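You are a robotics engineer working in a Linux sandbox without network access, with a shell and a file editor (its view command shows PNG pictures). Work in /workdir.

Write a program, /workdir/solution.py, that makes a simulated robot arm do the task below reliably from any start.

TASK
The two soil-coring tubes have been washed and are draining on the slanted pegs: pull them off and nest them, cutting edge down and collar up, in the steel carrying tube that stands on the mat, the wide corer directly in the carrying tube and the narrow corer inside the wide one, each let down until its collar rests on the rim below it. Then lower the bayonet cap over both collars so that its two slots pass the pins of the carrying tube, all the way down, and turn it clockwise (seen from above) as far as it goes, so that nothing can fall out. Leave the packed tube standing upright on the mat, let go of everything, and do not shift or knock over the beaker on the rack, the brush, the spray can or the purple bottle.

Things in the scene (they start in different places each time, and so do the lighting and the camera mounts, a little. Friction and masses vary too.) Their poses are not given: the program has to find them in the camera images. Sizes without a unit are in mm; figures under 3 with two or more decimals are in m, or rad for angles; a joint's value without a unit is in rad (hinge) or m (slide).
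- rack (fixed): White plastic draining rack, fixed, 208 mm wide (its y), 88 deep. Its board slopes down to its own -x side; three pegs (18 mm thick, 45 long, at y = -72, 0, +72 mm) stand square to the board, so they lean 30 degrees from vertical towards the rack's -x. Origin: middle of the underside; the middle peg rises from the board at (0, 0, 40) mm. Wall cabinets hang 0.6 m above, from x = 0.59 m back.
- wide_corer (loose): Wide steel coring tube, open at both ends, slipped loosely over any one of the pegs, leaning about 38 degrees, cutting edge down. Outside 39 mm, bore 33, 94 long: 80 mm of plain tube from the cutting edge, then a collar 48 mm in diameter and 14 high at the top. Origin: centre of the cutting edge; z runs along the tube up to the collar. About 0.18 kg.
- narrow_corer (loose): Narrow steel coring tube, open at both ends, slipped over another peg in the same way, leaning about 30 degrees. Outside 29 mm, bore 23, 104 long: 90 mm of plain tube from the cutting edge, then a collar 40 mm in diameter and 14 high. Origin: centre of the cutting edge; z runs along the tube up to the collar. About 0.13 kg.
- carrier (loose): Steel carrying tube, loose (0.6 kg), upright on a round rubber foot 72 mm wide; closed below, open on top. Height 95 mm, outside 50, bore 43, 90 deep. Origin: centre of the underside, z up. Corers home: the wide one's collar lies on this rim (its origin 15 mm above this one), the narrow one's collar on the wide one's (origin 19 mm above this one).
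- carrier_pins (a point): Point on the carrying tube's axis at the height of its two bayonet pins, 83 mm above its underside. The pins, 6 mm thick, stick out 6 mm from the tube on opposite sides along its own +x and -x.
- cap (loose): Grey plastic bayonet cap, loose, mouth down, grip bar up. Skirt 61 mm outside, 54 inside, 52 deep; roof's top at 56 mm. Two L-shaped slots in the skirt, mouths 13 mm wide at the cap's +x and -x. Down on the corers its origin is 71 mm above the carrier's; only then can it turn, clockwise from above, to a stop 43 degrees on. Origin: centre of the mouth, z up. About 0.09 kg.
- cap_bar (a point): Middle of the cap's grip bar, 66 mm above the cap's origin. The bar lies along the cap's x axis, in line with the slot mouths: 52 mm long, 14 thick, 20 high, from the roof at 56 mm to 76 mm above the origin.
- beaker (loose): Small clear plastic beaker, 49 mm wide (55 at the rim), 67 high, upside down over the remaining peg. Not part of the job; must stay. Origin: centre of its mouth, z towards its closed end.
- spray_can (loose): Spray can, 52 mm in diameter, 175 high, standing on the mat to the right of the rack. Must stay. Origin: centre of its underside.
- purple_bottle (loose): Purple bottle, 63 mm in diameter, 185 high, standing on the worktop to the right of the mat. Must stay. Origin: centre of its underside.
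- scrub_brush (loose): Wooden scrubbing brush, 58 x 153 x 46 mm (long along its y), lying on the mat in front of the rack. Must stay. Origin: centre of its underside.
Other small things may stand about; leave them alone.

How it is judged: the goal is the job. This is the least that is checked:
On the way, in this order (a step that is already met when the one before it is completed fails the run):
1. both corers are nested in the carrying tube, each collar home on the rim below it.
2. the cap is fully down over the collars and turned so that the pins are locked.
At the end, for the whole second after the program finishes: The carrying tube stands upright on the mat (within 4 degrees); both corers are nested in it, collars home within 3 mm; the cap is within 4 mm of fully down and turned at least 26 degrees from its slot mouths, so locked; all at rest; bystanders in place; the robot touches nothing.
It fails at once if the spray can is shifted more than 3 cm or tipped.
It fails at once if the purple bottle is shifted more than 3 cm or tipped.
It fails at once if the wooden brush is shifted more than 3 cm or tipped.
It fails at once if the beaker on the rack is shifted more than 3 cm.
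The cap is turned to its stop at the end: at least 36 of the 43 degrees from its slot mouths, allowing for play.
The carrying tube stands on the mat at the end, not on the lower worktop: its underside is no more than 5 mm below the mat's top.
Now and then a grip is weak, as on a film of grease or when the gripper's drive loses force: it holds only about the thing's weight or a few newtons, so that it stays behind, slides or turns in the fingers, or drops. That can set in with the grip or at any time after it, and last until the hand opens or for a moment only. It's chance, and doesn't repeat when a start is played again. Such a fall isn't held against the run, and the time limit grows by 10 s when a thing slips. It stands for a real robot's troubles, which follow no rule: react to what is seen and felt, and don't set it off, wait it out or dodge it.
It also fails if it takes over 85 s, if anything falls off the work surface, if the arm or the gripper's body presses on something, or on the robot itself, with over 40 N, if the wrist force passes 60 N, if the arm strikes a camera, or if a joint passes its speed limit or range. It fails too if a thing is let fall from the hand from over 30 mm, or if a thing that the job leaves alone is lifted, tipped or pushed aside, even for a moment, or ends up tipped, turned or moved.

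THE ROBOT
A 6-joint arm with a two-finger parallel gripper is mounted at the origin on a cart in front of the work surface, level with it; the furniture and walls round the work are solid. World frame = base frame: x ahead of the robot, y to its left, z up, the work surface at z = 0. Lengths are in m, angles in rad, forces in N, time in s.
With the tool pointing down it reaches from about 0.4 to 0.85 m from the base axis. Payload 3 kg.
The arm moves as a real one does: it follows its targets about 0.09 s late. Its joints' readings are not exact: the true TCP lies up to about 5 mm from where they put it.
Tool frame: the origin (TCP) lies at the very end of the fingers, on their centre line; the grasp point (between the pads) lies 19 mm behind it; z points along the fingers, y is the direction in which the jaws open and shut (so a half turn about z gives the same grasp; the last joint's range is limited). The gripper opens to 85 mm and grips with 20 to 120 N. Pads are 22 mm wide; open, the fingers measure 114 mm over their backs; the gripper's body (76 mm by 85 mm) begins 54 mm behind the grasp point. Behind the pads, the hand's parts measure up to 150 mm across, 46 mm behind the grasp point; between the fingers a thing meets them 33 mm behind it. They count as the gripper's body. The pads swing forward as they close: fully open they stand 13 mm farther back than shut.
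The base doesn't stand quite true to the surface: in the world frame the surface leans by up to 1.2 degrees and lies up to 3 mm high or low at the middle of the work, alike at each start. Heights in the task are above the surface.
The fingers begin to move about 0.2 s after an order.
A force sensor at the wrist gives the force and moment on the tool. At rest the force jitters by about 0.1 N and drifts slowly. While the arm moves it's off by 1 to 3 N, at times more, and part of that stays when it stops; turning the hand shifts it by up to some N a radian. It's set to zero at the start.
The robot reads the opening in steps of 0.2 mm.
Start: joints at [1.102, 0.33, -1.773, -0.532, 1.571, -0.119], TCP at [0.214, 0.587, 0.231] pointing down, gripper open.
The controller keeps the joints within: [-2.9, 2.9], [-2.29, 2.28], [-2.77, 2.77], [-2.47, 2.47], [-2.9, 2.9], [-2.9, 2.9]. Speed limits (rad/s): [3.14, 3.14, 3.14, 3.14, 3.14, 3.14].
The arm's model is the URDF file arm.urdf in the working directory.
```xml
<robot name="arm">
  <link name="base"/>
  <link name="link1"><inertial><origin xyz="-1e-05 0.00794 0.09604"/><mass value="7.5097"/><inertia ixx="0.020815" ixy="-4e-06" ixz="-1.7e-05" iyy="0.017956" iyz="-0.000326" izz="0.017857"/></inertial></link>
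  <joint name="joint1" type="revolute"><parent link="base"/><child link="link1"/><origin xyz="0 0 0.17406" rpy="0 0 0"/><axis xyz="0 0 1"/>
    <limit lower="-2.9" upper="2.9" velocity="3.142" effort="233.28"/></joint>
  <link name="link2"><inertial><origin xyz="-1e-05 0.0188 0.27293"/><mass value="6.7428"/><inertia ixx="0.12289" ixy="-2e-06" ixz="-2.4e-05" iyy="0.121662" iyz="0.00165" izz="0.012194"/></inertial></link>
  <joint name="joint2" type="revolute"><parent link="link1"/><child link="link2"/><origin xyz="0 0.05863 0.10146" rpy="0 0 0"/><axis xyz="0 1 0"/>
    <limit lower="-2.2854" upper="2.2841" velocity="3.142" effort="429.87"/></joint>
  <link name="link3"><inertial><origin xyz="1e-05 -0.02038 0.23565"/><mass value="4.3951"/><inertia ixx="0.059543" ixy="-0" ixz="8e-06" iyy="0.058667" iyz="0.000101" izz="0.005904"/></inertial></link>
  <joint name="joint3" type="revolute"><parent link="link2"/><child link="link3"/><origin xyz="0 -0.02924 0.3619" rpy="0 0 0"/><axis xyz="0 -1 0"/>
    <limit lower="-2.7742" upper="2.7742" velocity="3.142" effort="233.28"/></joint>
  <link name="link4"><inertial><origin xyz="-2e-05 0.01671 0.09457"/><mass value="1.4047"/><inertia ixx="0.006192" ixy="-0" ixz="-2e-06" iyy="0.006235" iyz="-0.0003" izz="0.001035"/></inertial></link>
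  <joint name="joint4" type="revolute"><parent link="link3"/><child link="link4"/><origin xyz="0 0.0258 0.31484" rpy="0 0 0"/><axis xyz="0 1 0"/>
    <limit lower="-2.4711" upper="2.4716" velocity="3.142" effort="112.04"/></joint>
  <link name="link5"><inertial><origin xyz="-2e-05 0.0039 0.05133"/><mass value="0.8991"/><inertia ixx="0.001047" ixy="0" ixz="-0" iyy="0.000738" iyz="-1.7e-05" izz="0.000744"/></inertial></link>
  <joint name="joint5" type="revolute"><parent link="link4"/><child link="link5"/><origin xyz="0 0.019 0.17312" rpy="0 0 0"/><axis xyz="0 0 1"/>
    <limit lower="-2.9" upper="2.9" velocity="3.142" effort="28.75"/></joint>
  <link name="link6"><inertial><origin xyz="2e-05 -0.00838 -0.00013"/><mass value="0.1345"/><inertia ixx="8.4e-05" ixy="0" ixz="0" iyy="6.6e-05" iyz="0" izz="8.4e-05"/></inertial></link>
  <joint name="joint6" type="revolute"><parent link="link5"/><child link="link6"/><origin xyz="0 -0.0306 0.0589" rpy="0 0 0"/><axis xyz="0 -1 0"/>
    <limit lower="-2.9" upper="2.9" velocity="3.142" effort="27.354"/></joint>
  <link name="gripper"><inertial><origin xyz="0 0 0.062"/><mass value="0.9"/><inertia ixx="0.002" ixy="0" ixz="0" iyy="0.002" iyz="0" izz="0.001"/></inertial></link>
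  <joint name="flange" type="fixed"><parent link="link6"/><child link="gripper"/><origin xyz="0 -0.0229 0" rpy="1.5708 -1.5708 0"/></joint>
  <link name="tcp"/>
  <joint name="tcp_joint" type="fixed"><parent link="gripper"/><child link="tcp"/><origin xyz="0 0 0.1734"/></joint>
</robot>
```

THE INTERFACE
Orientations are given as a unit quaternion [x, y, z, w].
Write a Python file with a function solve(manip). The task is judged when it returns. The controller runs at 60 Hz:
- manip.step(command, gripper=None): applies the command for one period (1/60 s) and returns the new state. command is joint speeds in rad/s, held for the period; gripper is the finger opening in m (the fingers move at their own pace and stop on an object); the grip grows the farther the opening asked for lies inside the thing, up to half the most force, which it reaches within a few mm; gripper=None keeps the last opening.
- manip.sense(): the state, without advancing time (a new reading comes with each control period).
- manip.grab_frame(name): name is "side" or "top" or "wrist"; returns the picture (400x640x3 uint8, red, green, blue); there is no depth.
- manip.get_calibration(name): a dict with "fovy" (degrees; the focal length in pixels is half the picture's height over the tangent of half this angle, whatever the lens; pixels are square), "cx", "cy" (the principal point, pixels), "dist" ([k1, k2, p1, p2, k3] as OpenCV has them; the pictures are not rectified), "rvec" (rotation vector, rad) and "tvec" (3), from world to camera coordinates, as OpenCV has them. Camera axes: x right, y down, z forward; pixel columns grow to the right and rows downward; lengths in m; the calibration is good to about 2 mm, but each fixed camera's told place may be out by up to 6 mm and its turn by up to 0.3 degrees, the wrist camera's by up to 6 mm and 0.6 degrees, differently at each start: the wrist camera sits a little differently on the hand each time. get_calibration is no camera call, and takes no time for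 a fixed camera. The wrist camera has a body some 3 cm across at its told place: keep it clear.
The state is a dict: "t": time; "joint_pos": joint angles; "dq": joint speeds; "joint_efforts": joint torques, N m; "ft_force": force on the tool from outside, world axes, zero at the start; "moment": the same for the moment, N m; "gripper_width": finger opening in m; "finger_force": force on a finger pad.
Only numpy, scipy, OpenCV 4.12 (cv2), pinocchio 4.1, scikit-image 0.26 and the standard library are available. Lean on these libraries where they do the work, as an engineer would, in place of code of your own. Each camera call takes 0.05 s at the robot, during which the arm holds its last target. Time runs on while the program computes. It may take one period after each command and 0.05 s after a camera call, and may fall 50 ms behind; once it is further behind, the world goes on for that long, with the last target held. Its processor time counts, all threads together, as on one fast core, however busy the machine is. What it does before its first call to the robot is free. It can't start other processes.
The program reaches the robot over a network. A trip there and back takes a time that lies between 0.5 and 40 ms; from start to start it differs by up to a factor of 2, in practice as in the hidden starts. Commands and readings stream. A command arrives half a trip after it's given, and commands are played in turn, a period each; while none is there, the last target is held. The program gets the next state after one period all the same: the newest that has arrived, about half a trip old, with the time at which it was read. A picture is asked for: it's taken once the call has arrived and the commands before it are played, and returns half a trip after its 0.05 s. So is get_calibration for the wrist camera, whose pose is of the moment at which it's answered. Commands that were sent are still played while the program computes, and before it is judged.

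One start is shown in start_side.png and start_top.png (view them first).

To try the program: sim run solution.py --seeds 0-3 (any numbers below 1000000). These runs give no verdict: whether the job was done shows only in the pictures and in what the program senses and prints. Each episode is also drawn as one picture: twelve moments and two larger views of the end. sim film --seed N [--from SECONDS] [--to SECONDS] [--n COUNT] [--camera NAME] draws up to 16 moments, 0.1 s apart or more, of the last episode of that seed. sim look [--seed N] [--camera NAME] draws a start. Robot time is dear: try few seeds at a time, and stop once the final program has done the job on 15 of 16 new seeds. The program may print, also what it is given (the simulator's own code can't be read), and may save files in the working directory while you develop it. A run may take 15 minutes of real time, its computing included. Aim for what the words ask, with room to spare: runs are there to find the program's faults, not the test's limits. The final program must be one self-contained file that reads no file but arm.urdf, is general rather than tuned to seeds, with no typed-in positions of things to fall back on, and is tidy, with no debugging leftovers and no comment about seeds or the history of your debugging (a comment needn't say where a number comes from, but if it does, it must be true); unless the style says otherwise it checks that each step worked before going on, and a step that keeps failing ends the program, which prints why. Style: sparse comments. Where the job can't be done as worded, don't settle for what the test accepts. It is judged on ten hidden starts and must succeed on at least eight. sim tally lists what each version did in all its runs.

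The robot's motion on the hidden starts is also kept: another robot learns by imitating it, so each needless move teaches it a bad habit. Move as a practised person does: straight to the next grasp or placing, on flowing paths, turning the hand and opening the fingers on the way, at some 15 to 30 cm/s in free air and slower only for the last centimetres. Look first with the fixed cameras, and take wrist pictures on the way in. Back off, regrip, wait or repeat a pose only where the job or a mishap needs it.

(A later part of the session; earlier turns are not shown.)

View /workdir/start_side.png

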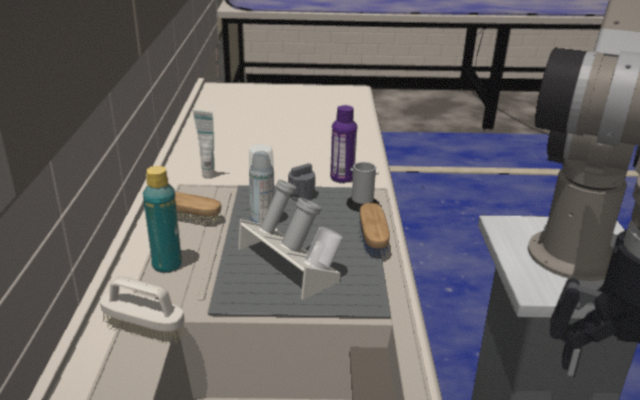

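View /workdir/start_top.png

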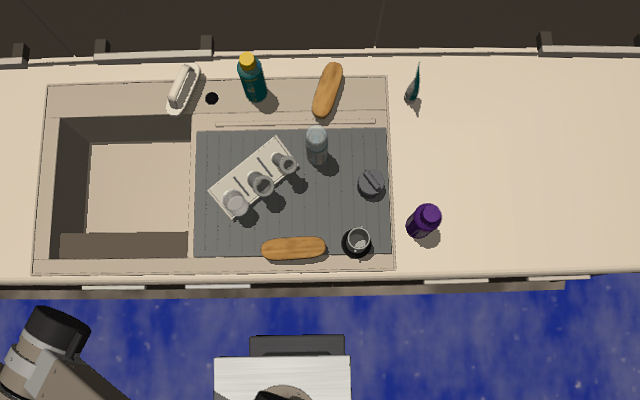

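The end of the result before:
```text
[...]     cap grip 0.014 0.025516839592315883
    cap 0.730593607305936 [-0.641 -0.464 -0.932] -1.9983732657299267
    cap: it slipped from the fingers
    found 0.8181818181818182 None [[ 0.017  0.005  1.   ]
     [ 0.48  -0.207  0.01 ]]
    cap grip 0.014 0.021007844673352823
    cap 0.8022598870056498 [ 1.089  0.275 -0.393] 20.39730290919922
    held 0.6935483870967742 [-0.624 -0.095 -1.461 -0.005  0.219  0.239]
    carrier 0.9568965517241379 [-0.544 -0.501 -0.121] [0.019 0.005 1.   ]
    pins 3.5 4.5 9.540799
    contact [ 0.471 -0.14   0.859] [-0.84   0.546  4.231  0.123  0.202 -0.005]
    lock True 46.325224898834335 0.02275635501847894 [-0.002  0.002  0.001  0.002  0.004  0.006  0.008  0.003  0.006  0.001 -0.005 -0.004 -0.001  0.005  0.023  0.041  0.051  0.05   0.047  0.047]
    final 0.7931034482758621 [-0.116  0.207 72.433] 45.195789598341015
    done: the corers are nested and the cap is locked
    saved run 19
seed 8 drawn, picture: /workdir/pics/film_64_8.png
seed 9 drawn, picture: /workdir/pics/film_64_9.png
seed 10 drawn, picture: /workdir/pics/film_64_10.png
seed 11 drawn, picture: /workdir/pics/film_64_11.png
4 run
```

```bash
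cd /workdir && cat -n solution.py | sed -n 1,520p
```

```bash
cd /workdir && cat -n solution.py | sed -n '521,$p'
```

```bash
cd /workdir && cat dev/run.py dev/drop.py dev/rec.py dev/util.py dev/rp.py; ls data pics | head -150
```

```text
     1	"""Nest the two corers in the carrying tube and lock the bayonet cap over them.
     2	
     3	The fixed cameras give first poses; edge models fitted to wrist pictures refine them on the way
     4	in, and the wrist force tells when a thing is home.
     5	"""
     6	import itertools
     7	from dataclasses import dataclass
     8	
     9	import cv2
    10	import numpy as np
    11	import pinocchio as pin
    12	from numpy.linalg import inv, norm
    13	from scipy.interpolate import BSpline, CubicHermiteSpline, CubicSpline
    14	from scipy.spatial.transform import Rotation
    15	from skimage.feature import peak_local_max
    16	
    17	cv2.setNumThreads(1)
    18	
    19	MM = 1e-3
    20	DEG = np.pi / 180
    21	X, Y, Z = np.eye(3)
    22	RATE = 60
    23	LAG = 0.11
    24	FLANGE = 0.1734
    25	MAT_THICKNESS = 8 * MM
    26	
    27	MODEL = pin.buildModelFromUrdf("arm.urdf")
    28	DATA = MODEL.createData()
    29	TCP = MODEL.getFrameId("tcp")
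    30	
    31	
    32	class Failure(Exception):
    33	    """The job cannot go on."""
    34	
    35	
    36	class Mishap(Exception):
    37	    """A step went wrong in a way that another try may mend."""
    38	
    39	
    40	# ---------------------------------------------------------------- geometry
    41	
    42	def unit(v):
    43	    return v / norm(v, axis=-1, keepdims=True)
    44	
    45	
    46	def pose(p=(0, 0, 0), rotvec=(0, 0, 0)):
    47	    return pin.SE3(pin.exp3(np.array(rotvec, float)), np.array(p, float)).homogeneous
    48	
    49	
    50	def turn(rotvec):
    51	    return pose(rotvec=rotvec)
    52	
    53	
    54	def frame(p, z, x_hint):
    55	    z = unit(z)
    56	    x = unit(x_hint - z * (x_hint @ z))
    57	    return pin.SE3(np.c_[x, np.cross(z, x), z], np.array(p, float)).homogeneous
    58	
    59	
    60	def shifted(T, shift):
    61	    return pose(shift) @ T
    62	
    63	
    64	def apply(T, points):
    65	    return points @ T[:3, :3].T + T[:3, 3]
    66	
    67	
    68	def angle(a, b):
    69	    return np.arccos(np.clip(unit(a) @ unit(b), -1, 1))
    70	
    71	
    72	def grid(reach, step, a=X, b=Y):
    73	    r = np.arange(-reach, reach + step / 2, step)
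    74	    return (r[:, None, None] * a + r[None, :, None] * b).reshape(-1, 3)
    75	
    76	
    77	def best(options):
    78	    return max(options, key=lambda option: option[1])
    79	
    80	
    81	# ---------------------------------------------------------------- shapes
    82	
    83	@dataclass(eq=False)
    84	class Shape:
    85	    """Solids (cylinders about z: radius, z0, z1; boxes: two corners) and edges, all in mm."""
    86	    name: str
    87	    cylinders: tuple = ()
    88	    boxes: tuple = ()
    89	    circles: tuple = ()
    90	    lines: tuple = ()
    91	    width: float = 0
    92	    length: float = 0
    93	
    94	    def hides(self, points, eye):
    95	        """Which of the points lie behind a solid, seen from the eye (body frame)."""
    96	        skin = 0.3 * MM
    97	        hidden = np.zeros(len(points), bool)
    98	        ray = eye - points + 1e-9
    99	        a = (ray[:, :2] ** 2).sum(1)
   100	        b = (ray[:, :2] * points[:, :2]).sum(1) / a
   101	        for r, z0, z1 in np.reshape(self.cylinders, (-1, 3)) * MM:
   102	            half = np.sqrt(np.maximum(b * b - ((points[:, :2] ** 2).sum(1) - (r - skin) ** 2) / a, 0))
   103	            ends = (np.array([[z0 + skin], [z1 - skin]]) - points[:, 2]) / ray[:, 2]
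   104	            hidden |= np.maximum(-b - half, ends.min(0)).clip(0) < np.minimum(half - b, ends.max(0)).clip(None, 1)
   105	        for corners in np.reshape(self.boxes, (-1, 2, 1, 3)) * MM:
   106	            ends = (corners - points) / ray
   107	            hidden |= ends.min(0).max(1).clip(0) < ends.max(0).min(1).clip(None, 1)
   108	        return hidden
   109	
   110	    def edges(self, eye, step):
   111	        """Points and tangents of the edges that are seen from the eye (body frame)."""
   112	        points, tangents = [], []
   113	        for r, z in np.reshape(self.circles, (-1, 2)) * MM:
   114	            t = np.arange(0, 2 * np.pi, step / r)
   115	            points.append(np.stack([r * np.cos(t), r * np.sin(t), np.full_like(t, z)], 1))
   116	            tangents.append(np.stack([-np.sin(t), np.cos(t), 0 * t], 1))
   117	        lines = list(np.reshape(self.lines, (-1, 2, 3)) * MM)
   118	        for r, z0, z1 in np.reshape(self.cylinders, (-1, 3)) * MM:
   119	            if np.hypot(*eye[:2]) > 1.2 * r:
   120	                for side in (-1, 1):
   121	                    t = np.arctan2(eye[1], eye[0]) + side * np.arccos(r / np.hypot(*eye[:2]))
   122	                    lines.append(np.array([[r * np.cos(t), r * np.sin(t), z] for z in (z0, z1)]))
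   123	        for a, b in lines:
   124	            span, sight = b - a, unit(eye - a)
   125	            n = max(1, int(norm(span - sight * (span @ sight)) / step))
   126	            points.append(a + np.outer((np.arange(n) + 0.5) / n, span))
   127	            tangents.append(np.tile(unit(span), (n, 1)))
   128	        points, tangents = np.vstack(points), np.vstack(tangents)
   129	        seen = ~self.hides(points, eye)
   130	        return points[seen], tangents[seen]
   131	
   132	    def distance(self, points):
   133	        """Distance of the points (body frame) from the solids."""
   134	        outside = [np.c_[norm(points[:, :2], axis=1) - r, np.maximum(z0 - points[:, 2], points[:, 2] - z1)]
   135	                   for r, z0, z1 in np.reshape(self.cylinders, (-1, 3)) * MM]
   136	        outside += [np.maximum(corners.min(0) - points, points - corners.max(0))
   137	                    for corners in np.reshape(self.boxes, (-1, 2, 3)) * MM]
   138	        return np.min([norm(d.clip(0), axis=1) + d.max(1).clip(None, 0) for d in outside], 0)
   139	
   140	
   141	def corer_shape(name, tube, bore, collar, length):
   142	    """A corer, with its origin at the top of the collar."""
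   143	    return Shape(name, cylinders=((tube, 8 - length, -14), (collar, -13, -1.5)),
   144	                 circles=((bore + 0.9, -length), (collar, -8.5), (collar, -1.5), (collar - 1.5, 0),
   145	                          (bore + 1, 0), (bore, -1)),
   146	                 width=2 * collar * MM, length=length * MM)
   147	
   148	
   149	def on_board(x, y):
   150	    return x, y, 40 + x * np.tan(30 * DEG)
   151	
   152	
   153	WIDE = corer_shape("wide corer", 19.5, 16.5, 24, 94)
   154	NARROW = corer_shape("narrow corer", 14.5, 11.5, 20, 104)
   155	BEAKER = Shape("beaker", cylinders=((25, -67, 0),), circles=((24.5, 0), (27.5, -67)), length=67 * MM)
   156	CARRIER = Shape("carrying tube", cylinders=((36, 0, 3), (25, 17, 94.6)),
   157	                circles=((36, 3), (25, 17), (24.5, 95), (21.8, 94.9)))
   158	CAP = Shape("cap", cylinders=((30.6, 0, 55),), boxes=(((-24, -5.5, 56), (24, 5.5, 73)),),
   159	            circles=((30.6, 0.5), (29.9, 55.5)),
   160	            lines=[((-22, y, 74), (22, y, 74)) for y in (-6.5, 6.5)]
   161	            + [((x, -4, 74), (x, 4, 74)) for x in (-25.5, 25.5)])
   162	RACK = Shape("rack", lines=[(on_board(41.5, -104), on_board(41.5, 104))]
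   163	             + [(on_board(-41.5, y), on_board(41.5, y)) for y in (-104, 104)]
   164	             + [(on_board(-26, y), on_board(26, y)) for y in (-38.5, -33.5, 33.5, 38.5)])
   165	PEGBOARD = Shape("pegboard", boxes=[((-50, -104, -45), (48, 104, 0))]
   166	                 + [((-9, y - 9, 0), (9, y + 9, 45)) for y in (-72, 0, 72)])
   167	CAN = Shape("spray can", cylinders=((26, 0, 175),), circles=((26, 0), (26, 125), (25, 175)))
   168	BOTTLE = Shape("purple bottle", cylinders=((31.5, 0, 145), (19, 145, 185)),
   169	               circles=((31.5, 0), (31.5, 135), (19, 185)))
   170	OPEN_PADS = Shape("pads", lines=[((x0, s * y0, z0), (x1, s * y1, z1)) for s in (-1, 1) for x0, y0, z0, x1, y1, z1 in (
   171	    (11, 44.2, -19, 11, 44.2, -50), (11, 49.25, -19, 11, 49.25, -48), (11, 43.7, -17.9, 11, 48.7, -17.9),
   172	    (7, 42.7, -14, -7, 42.7, -14), (-11, 42.7, -19, -11, 42.7, -34))])
   173	
   174	# Heights of a thing's origin above the carrier's: when it is home, and when it enters the mouth.
   175	HOME = {WIDE: 109 * MM, NARROW: 123 * MM, CAP: 71 * MM}
   176	MOUTH = {WIDE: 189 * MM, NARROW: 213 * MM, CAP: 123 * MM}
   177	CAP_TRAVEL = 43 * DEG
   178	PIN_YAWS = np.arange(-90, 90, 0.5) * DEG
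   179	FIRM = 45  # N on a pad
   180	
   181	
   182	def setback(opening):
   183	    """How far the pads' ends stand behind the TCP."""
   184	    return 13 * MM * (opening / (85 * MM)) ** 2.6
   185	
   186	
   187	def fingers(opening):
   188	    half, tip = opening / 2 / MM, -setback(opening) / MM
   189	    return Shape("fingers", boxes=[((-11, s * a, tip - z0), (11, s * b, tip - z1)) for s in (-1, 1) for a, b, z0, z1 in (
   190	        (half + 0.3, half + 8, 0, 38), (half - 2, half + 60, 40, 80))])
   191	
   192	
   193	def hand_spheres(opening):
   194	    """Centres (tool frame) and radii of spheres that cover the hand and its camera."""
   195	    half, tip = opening / 2 / MM, -setback(opening) / MM
   196	    spheres = [(0, 0, -112, 42), (0, 0, -150, 45), (0, 0, -195, 48), (75, 20, -143, 24)]
   197	    for s in (-1, 1):
   198	        spheres += [(x, s * (half + 3.5), tip - 5, 5) for x in (-6, 6)]
   199	        spheres += [(0, s * (half + 5), tip - 24, 11), (0, s * (half + 17), tip - 50, 15),
   200	                    (0, s * (52 + half / 7), -84 - half / 2, 15), (0, s * (36 + half / 2), -70 - half / 3, 15)]
   201	    spheres = np.array(spheres) * MM
   202	    return spheres[:, :3], spheres[:, 3]
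   203	
   204	
   205	# ---------------------------------------------------------------- vision
   206	
   207	def edge_directions(grey, faint):
   208	    """Cosine and sine of twice the gradient's angle, fading out where the gradient is faint."""
   209	    gx, gy = cv2.Sobel(grey, -1, 1, 0, scale=1 / 8), cv2.Sobel(grey, -1, 0, 1, scale=1 / 8)
   210	    power = gx * gx + gy * gy + faint ** 2
   211	    return (gx * gx - gy * gy) / power, 2 * gx * gy / power
   212	
   213	
   214	class Lens:
   215	    """A camera's told pose and the maps that undistort its pictures."""
   216	
   217	    def __init__(self, calibration, faint):
   218	        self.faint = faint
   219	        self.told = inv(pose(calibration["tvec"], calibration["rvec"]))
   220	        self.f = 200 / np.tan(calibration["fovy"] * DEG / 2)
   221	        self.centre = np.array([calibration["cx"], calibration["cy"]])
   222	        K = np.array([[self.f, 0, self.centre[0]], [0, self.f, self.centre[1]], [0, 0, 1]])
   223	        self.maps = cv2.initUndistortRectifyMap(K, np.array(calibration["dist"]), None, K, (640, 400), cv2.CV_32FC1)
   224	
   225	
   226	class View:
   227	    """An undistorted picture and the pose of the camera that took it."""
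   228	
   229	    def __init__(self, picture, lens, camera=None):
   230	        self.lens = lens
   231	        self.camera = lens.told if camera is None else camera
   232	        self.eye, self.to_camera = self.camera[:3, 3], inv(self.camera)
   233	        flat = cv2.remap(picture.astype(np.float32), *lens.maps, cv2.INTER_LINEAR, borderMode=cv2.BORDER_REPLICATE)
   234	        self.colour = cv2.GaussianBlur(flat, (5, 5), 0.7)
   235	        self.grey = cv2.cvtColor(self.colour, cv2.COLOR_RGB2GRAY)
   236	        self.directions = edge_directions(self.grey, lens.faint)
   237	        self.blockers = []
   238	
   239	    def project(self, points):
   240	        p = apply(self.to_camera, points)
   241	        return self.lens.f * p[..., :2] / p[..., 2:] + self.lens.centre
   242	
   243	    def normals(self, points, tangents):
   244	        along = unit(self.project(points + 1e-4 * tangents) - self.project(points))
   245	        return along[..., ::-1] * [-1, 1]
   246	
   247	    def sees(self, points, blockers):
   248	        uv = self.project(points)
   249	        seen = ((uv > 4) & (uv < [635, 395])).all(1)
   250	        for shape, T in blockers:
   251	            local = inv(T)
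   252	            seen &= ~shape.hides(apply(local, points), apply(local, self.eye))
   253	        return seen
   254	
   255	    def edges(self, shape, T, pixels=3):
   256	        """Body points, pixels and image normals of the shape's visible edges."""
   257	        eye = apply(inv(T), self.eye)
   258	        body, tangents = shape.edges(eye, pixels * norm(eye) / self.lens.f)
   259	        world = apply(T, body)
   260	        seen = self.sees(world, [b for b in self.blockers if b[0] is not shape])
   261	        return body[seen], self.project(world[seen]), self.normals(world[seen], tangents[seen] @ T[:3, :3].T)
   262	
   263	    def match(self, uv, normals):
   264	        """How well an edge with the given normal shows at each pixel, from -1 to 1."""
   265	        c, s = (cv2.remap(d, uv.astype(np.float32, copy=False), None, cv2.INTER_LINEAR) for d in self.directions)
   266	        nx, ny = normals[..., 0].astype(np.float32), normals[..., 1].astype(np.float32)
   267	        return c * (nx * nx - ny * ny) + s * (2 * nx * ny)
   268	
   269	    def search(self, shape, T, shifts, pixels=4):
   270	        """Mean match of the shape for each of the small world shifts."""
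   271	        body, uv, normals = self.edges(shape, T, pixels)
   272	        if len(body) < 8:
   273	            return np.zeros(len(shifts))
   274	        world = apply(T, body)
   275	        slopes = [(self.project(world + MM * a) - uv).ravel() / MM for a in (X, Y, Z)]
   276	        moved = np.c_[shifts, np.ones(len(shifts))].astype(np.float32) @ np.float32([*slopes, uv.ravel()])
   277	        return self.match(moved.reshape(len(shifts), -1, 2), normals).mean(1)
   278	
   279	    def offsets(self, uv, normals, reach):
   280	        """Distance along each normal to the clearest edge nearby, and that edge's clarity."""
   281	        steps = np.arange(-reach - 1, reach + 1.1, 0.5)
   282	        rays = (uv[:, None] + steps[:, None] * normals[:, None]).astype(np.float32)
   283	        profile = cv2.remap(self.colour, rays, None, cv2.INTER_LINEAR, borderMode=cv2.BORDER_REPLICATE)
   284	        slope = norm(profile[:, 2:] - profile[:, :-2], axis=2) / np.sqrt(3)
   285	        before, here, after, steps = slope[:, :-2], slope[:, 1:-1], slope[:, 2:], steps[2:-2]
   286	        clarity = here ** 2 / (here ** 2 + (1.5 * self.lens.faint) ** 2) * ((here >= before) & (here > after))
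   287	        peak = np.arange(len(uv)), np.argmax(clarity * np.exp(-(steps / reach) ** 2), axis=1)
   288	        bend = np.minimum(before + after - 2 * here, -1e-6)[peak]
   289	        return steps[peak[1]] + 0.25 * np.clip((before - after)[peak] / bend, -1, 1), clarity[peak]
   290	
   291	
   292	def spread(along, about):
   293	    """Sigmas of a pose along (mm) and about (degrees) its own axes."""
   294	    return np.maximum(np.r_[np.multiply(along, MM), np.multiply(about, DEG)], 1e-6)
   295	
   296	
   297	def settle(views, shape, T, shifts):
   298	    """Slide the shape to where it matches best; returns the pose and the match."""
   299	    scores = np.mean([view.search(shape, T, shifts) for view in views], 0)
   300	    return shifted(T, shifts[np.argmax(scores)]), scores.max()
   301	
   302	
   303	def refine(views, shape, T, sigmas, prior=None, reaches=(4, 3, 2, 2), pixels=3):
   304	    """Fit the pose to the edges; returns it and the share of the outline that was found."""
   305	    prior = T if prior is None else prior
   306	    for reach in reaches:
   307	        rows, errors, weights = [], [], []
   308	        for view in views:
   309	            body, uv, normals = view.edges(shape, T, pixels)
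   310	            if len(body) >= 8:
   311	                offset, clarity = view.offsets(uv, normals, reach)
   312	                slopes = np.stack([((view.project(apply(T, body + 1e-5 * a)) - uv) * normals).sum(1) / 1e-5
   313	                                   for a in (X, Y, Z)], 1)
   314	                rows.append(np.c_[slopes, np.cross(body, slopes)])
   315	                errors.append(offset)
   316	                weights.append(clarity)
   317	        if not rows:
   318	            return T, 0.0
   319	        J, e, clarity = np.vstack(rows), np.concatenate(errors), np.concatenate(weights)
   320	        back, twist = pin.log6(inv(T) @ prior).vector, np.zeros(6)
   321	        for scale in (0.6, 0.35, 0.25):
   322	            w = clarity / (1 + ((e - J @ twist) / (scale * reach)) ** 2) ** 2
   323	            twist = np.linalg.solve(J.T * w @ J + np.diag(sigmas ** -2), J.T * w @ e + back / sigmas ** 2)
   324	        T = T @ pin.exp6(twist).homogeneous
   325	    return T, float(np.mean((np.abs(e - J @ twist) < 0.8) & (clarity > 0.25)))
   326	
   327	
   328	def locate(views, shape, guesses, shifts, sigmas, tries=2):
   329	    """Search round each guess, then fit the most promising; returns the pose and the share found."""
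   330	    rough = sorted((settle(views, shape, T, shifts) for T in guesses), key=lambda option: -option[1])
   331	    return best([refine(views, shape, T, sigmas) for T, _ in rough[:tries]])
   332	
   333	
   334	def scan(view, shape, poses, around, reach, count, cell=2.5 * MM, size=0.08):
   335	    """The best places for the shape, in any of the poses, by template matching on a level plane."""
   336	    half = int(size / cell)
   337	    steps = np.arange(-int(reach / cell) - half, int(reach / cell) + half + 1) * cell
   338	    plane = around + steps[None, :, None] * X + steps[:, None, None] * Y
   339	    plan = cv2.remap(view.grey, view.project(plane).astype(np.float32), None, cv2.INTER_LINEAR)
   340	    field = cv2.GaussianBlur(np.dstack(edge_directions(plan, 2.5)), (0, 0), 0.8)
   341	    middle, scores = around * [1, 1, 0], []
   342	    for T in poses:
   343	        T = shifted(T, middle)
   344	        body, tangents = shape.edges(apply(inv(T), view.eye), cell)
   345	        a, b = (apply(T, p) - view.eye for p in (body, body + MM * tangents))
   346	        a, b = ((view.eye + p * (around - view.eye)[2] / p[:, 2:] - middle)[:, :2] for p in (a, b))
   347	        (col, row), (tx, ty) = np.round(a / cell + half).astype(int).clip(0, 2 * half).T, unit(b - a).T
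   348	        template = np.zeros((2 * half + 1, 2 * half + 1, 2), np.float32)
   349	        np.add.at(template, (row, col), np.c_[ty * ty - tx * tx, -2 * tx * ty] / len(a))
   350	        scores.append(cv2.matchTemplate(field, template, cv2.TM_CCORR))
   351	    which = np.argmax(scores, 0)
   352	    return [shifted(poses[which[row, col]], plane[row + half, col + half] * [1, 1, 0])
   353	            for row, col in peak_local_max(np.max(scores, 0), min_distance=4, num_peaks=count, exclude_border=False)]
   354	
   355	
   356	def standing(yaws):
   357	    return [pose(MAT_THICKNESS * Z, yaw * DEG * Z) for yaw in yaws]
   358	
   359	
   360	def peg_foot(rack, peg):
   361	    return rack @ pose((0, 72 * MM * peg, 40 * MM), -30 * DEG * Y)
   362	
   363	
   364	def on_peg(rack, peg, shape):
   365	    """Ways in which a thing rests on a peg: flat on the board, or tipped over against the peg."""
   366	    foot = peg_foot(rack, peg)
   367	    rests = {WIDE: ((-6, 0), (-4, 4), (-2, 8)), NARROW: ((-2, 0),), BEAKER: ((-4, 0),)}[shape]
   368	    return [foot @ pose(sag * MM * X, -tip * DEG * Y) @ pose(shape.length * Z) for sag, tip in rests]
   369	
   370	
   371	def evidence(top, side, shape, T):
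   372	    """The pose by the top camera, and its summed match in both fixed cameras."""
   373	    T, above = settle([top], shape, T, grid(6 * MM, 1.5 * MM))
   374	    return T, above + settle([side], shape, T, grid(16 * MM, 2 * MM, *side.camera[:3, :2].T))[1]
   375	
   376	
   377	def peg_order(match):
   378	    """The pegs of the wide corer, the narrow one and the beaker, given match(shape, peg)."""
   379	    things = (WIDE, NARROW, BEAKER)
   380	    table = {(shape, peg): match(shape, peg) for shape in things for peg in (-1, 0, 1)}
   381	    return best([(dict(zip(things, order)), sum(table[pair] for pair in zip(things, order)))
   382	                 for order in itertools.permutations((-1, 0, 1))])
   383	
   384	
   385	def survey(top, side):
   386	    """First poses of the things, and who is on which peg."""
   387	    work = np.array([0.6, 0, 0])
   388	    racks = []
   389	    for T in scan(top, RACK, standing(range(-90, 90, 5)), work + 0.05 * Z, 0.25, 4, size=0.12):
   390	        T = refine([top], RACK, T, spread((10, 10, 0), (0, 0, 10)))[0]
   391	        pegs, match = peg_order(lambda s, peg: max(evidence(top, side, s, P)[1] for P in on_peg(T, peg, s)[::2]))
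   392	        racks.append(((T, pegs), match))
   393	    (rack, pegs), match = best(racks)
   394	    if match < 2.0:
   395	        raise Failure("the rack with the corers is not to be seen")
   396	    where = {RACK: rack, **{shape: on_peg(rack, peg, shape)[0] for shape, peg in pegs.items()}}
   397	
   398	    def find(shape, yaws, around, height, reach):
   399	        places = scan(top, shape, standing(yaws), around * [1, 1, 0] + height * Z, reach, 16)
   400	        free = [T for T in places if all(norm((T - F)[:2, 3]) > 55 * MM for F in where.values())]
   401	        where[shape], match = best([evidence(top, side, shape, T) for T in free] + [(None, 0)])
   402	        if match < 0.5:
   403	            raise Failure(f"the {shape.name} is not to be seen")
   404	
   405	    find(CARRIER, [0], work, 0.1, 0.35)
   406	    red, green, blue = cv2.split(top.colour)
   407	    purple = (red > 1.15 * green + 3) & (blue > 1.3 * green + 5) & (blue < 1.9 * red)
   408	    row, col = np.unravel_index(np.argmax(cv2.blur(purple.astype(np.float32), (25, 25))), purple.shape)
   409	    ray = top.camera[:3, :3] @ np.r_[([col, row] - top.lens.centre) / top.lens.f, 1]
   410	    find(BOTTLE, [0], top.eye + ray * (0.1 - top.eye[2]) / ray[2], 0.1, 0.03)
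   411	    find(CAP, range(-90, 90, 12), where[CARRIER][:3, 3], 0.06, 0.2)
   412	    find(CAN, [0], rack[:3, 3] - 0.18 * Y, 0.1, 0.13)
   413	    return where, pegs
   414	
   415	
   416	def camera_mount(view, hand):
   417	    """The wrist camera's pose on the hand, from where the open pads show in its picture."""
   418	    guesses = [shifted(hand, depth * MM * view.camera[:3, 2]) for depth in range(-8, 9, 2)]
   419	    shifts = grid(10 * MM, 0.5 * MM, *view.camera[:3, :2].T)
   420	    rough, _ = best([settle([view], OPEN_PADS, T, shifts) for T in guesses])
   421	    pads, share = refine([view], OPEN_PADS, rough, spread([5] * 3, [0.2] * 3), hand, (3, 2, 2, 2), 1.5)
   422	    if share < 0.6:
   423	        raise Failure("the wrist camera does not see the pads")
   424	    return inv(pads) @ view.camera
   425	
   426	
   427	def pin_matches(view, carrier):
   428	    """Summed match of the two pins' outlines for each of PIN_YAWS."""
   429	    total = 0
   430	    for yaws in (PIN_YAWS, PIN_YAWS + np.pi):
   431	        out = np.stack([np.cos(yaws), np.sin(yaws), 0 * yaws], 1) @ carrier[:3, :3].T
   432	        root = apply(carrier, 83 * MM * Z) + 25 * MM * out
   433	        across = unit(np.cross(out, view.eye - root))
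   434	        towards = np.cross(across, out)
   435	        far = -np.sign(((view.eye - root) * out).sum(1))[:, None]
   436	        outline = [(root + MM * (d * out + 3 * s * across), out) for d in (1, 2, 3, 4, 5) for s in (-1, 1)]
   437	        outline += [(root + MM * (6 * out + 3 * (np.sin(t) * across + far * np.cos(t) * towards)),
   438	                     np.cos(t) * across - far * np.sin(t) * towards) for t in np.linspace(-1, 1, 5)]
   439	        points, tangents = (np.array(column) for column in zip(*outline))
   440	        seen = view.sees(points.reshape(-1, 3), view.blockers + [(CARRIER, carrier)]).reshape(points.shape[:2])
   441	        total += (view.match(view.project(points), view.normals(points, tangents)) * seen).sum(0)
   442	    return total
   443	
   444	
   445	# ---------------------------------------------------------------- arm
   446	
   447	def fk(q):
   448	    pin.framesForwardKinematics(MODEL, DATA, q)
   449	    return DATA.oMf[TCP].homogeneous
   450	
   451	
   452	def ik(T, q):
   453	    for _ in range(40):
   454	        error = pin.log6(inv(fk(q)) @ T).vector
   455	        if np.abs(error).max() < 1e-5:
   456	            break
   457	        J = pin.computeFrameJacobian(MODEL, DATA, q, TCP, pin.LOCAL)
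   458	        step = np.linalg.solve(J.T @ J + 1e-6 * np.eye(6), J.T @ error)
   459	        q = q + step / max(1, np.abs(step).max() / 0.4)
   460	    return q
   461	
   462	
   463	def joint_room(q):
   464	    return np.minimum(q - MODEL.lowerPositionLimit, MODEL.upperPositionLimit - q).min()
   465	
   466	
   467	def facing(hand):
   468	    """The compass direction of the hand's camera side."""
   469	    return np.arctan2(hand[0, 1], -hand[1, 1])
   470	
   471	
   472	def posture(hand):
   473	    bearing = np.arctan2(hand[1, 3], hand[0, 3])
   474	    return ik(hand, np.array([bearing, 0.3, -2.2, -0.9, np.pi / 2, bearing - facing(hand)]))
   475	
   476	
   477	def reach_room(hand):
   478	    """Room (m) left at this hand pose before a joint limit, or before the wrist comes near the base."""
   479	    q = posture(hand)
   480	    if not np.allclose(fk(q), hand, atol=1e-3):
   481	        return -1.0
   482	    wrist = DATA.oMi[4].translation
   483	    return min(0.1 * (joint_room(q) - 0.05), norm(wrist[:2]) - 0.165, wrist[2] - 0.14)
   484	
   485	
   486	def by_way_of(a, b, grip):
   487	    """Control poses between a and b that make a wide turn go the way the last joint allows."""
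   488	    qa, qb = posture(a @ inv(grip)), posture(b @ inv(grip))
   489	    if abs(qa[5] - qb[5]) < 2:
   490	        return []
   491	    middle = fk((qa + qb) / 2) @ grip
   492	    middle[:3, 3] = (a + b)[:3, 3] / 2
   493	    return [middle]
   494	
   495	
   496	def curve(poses):
   497	    """Poses along a smooth curve that has the given poses as its control points."""
   498	    poses = np.array(poses)
   499	    degree = min(2, len(poses) - 1)
   500	    spans = len(poses) - degree
   501	    quats = Rotation.from_matrix(poses[:, :3, :3]).as_quat()
   502	    quats[1:] *= np.cumprod(np.sign((quats[1:] * quats[:-1]).sum(1)))[:, None]
   503	    knots = np.r_[[0] * degree, np.arange(spans + 1), [spans] * degree]
   504	    values = BSpline(knots, np.c_[poses[:, :3, 3], quats], degree)(np.linspace(0, spans, 16 * spans + 1))
   505	    path = np.tile(np.eye(4), (len(values), 1, 1))
   506	    path[:, :3, 3], path[:, :3, :3] = values[:, :3], Rotation.from_quat(values[:, 3:]).as_matrix()
   507	    return path
   508	
   509	
   510	class Arm:
   511	    def __init__(self, manip):
   512	        self.manip = manip
   513	        self.state = manip.sense()
   514	        self.q = np.array(self.state["joint_pos"])
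   515	        self.speed = 0.0
   516	        self.opening = None
   517	        self.wrench = np.zeros(6)
   518	
   519	    @property
   520	    def target(self):
```

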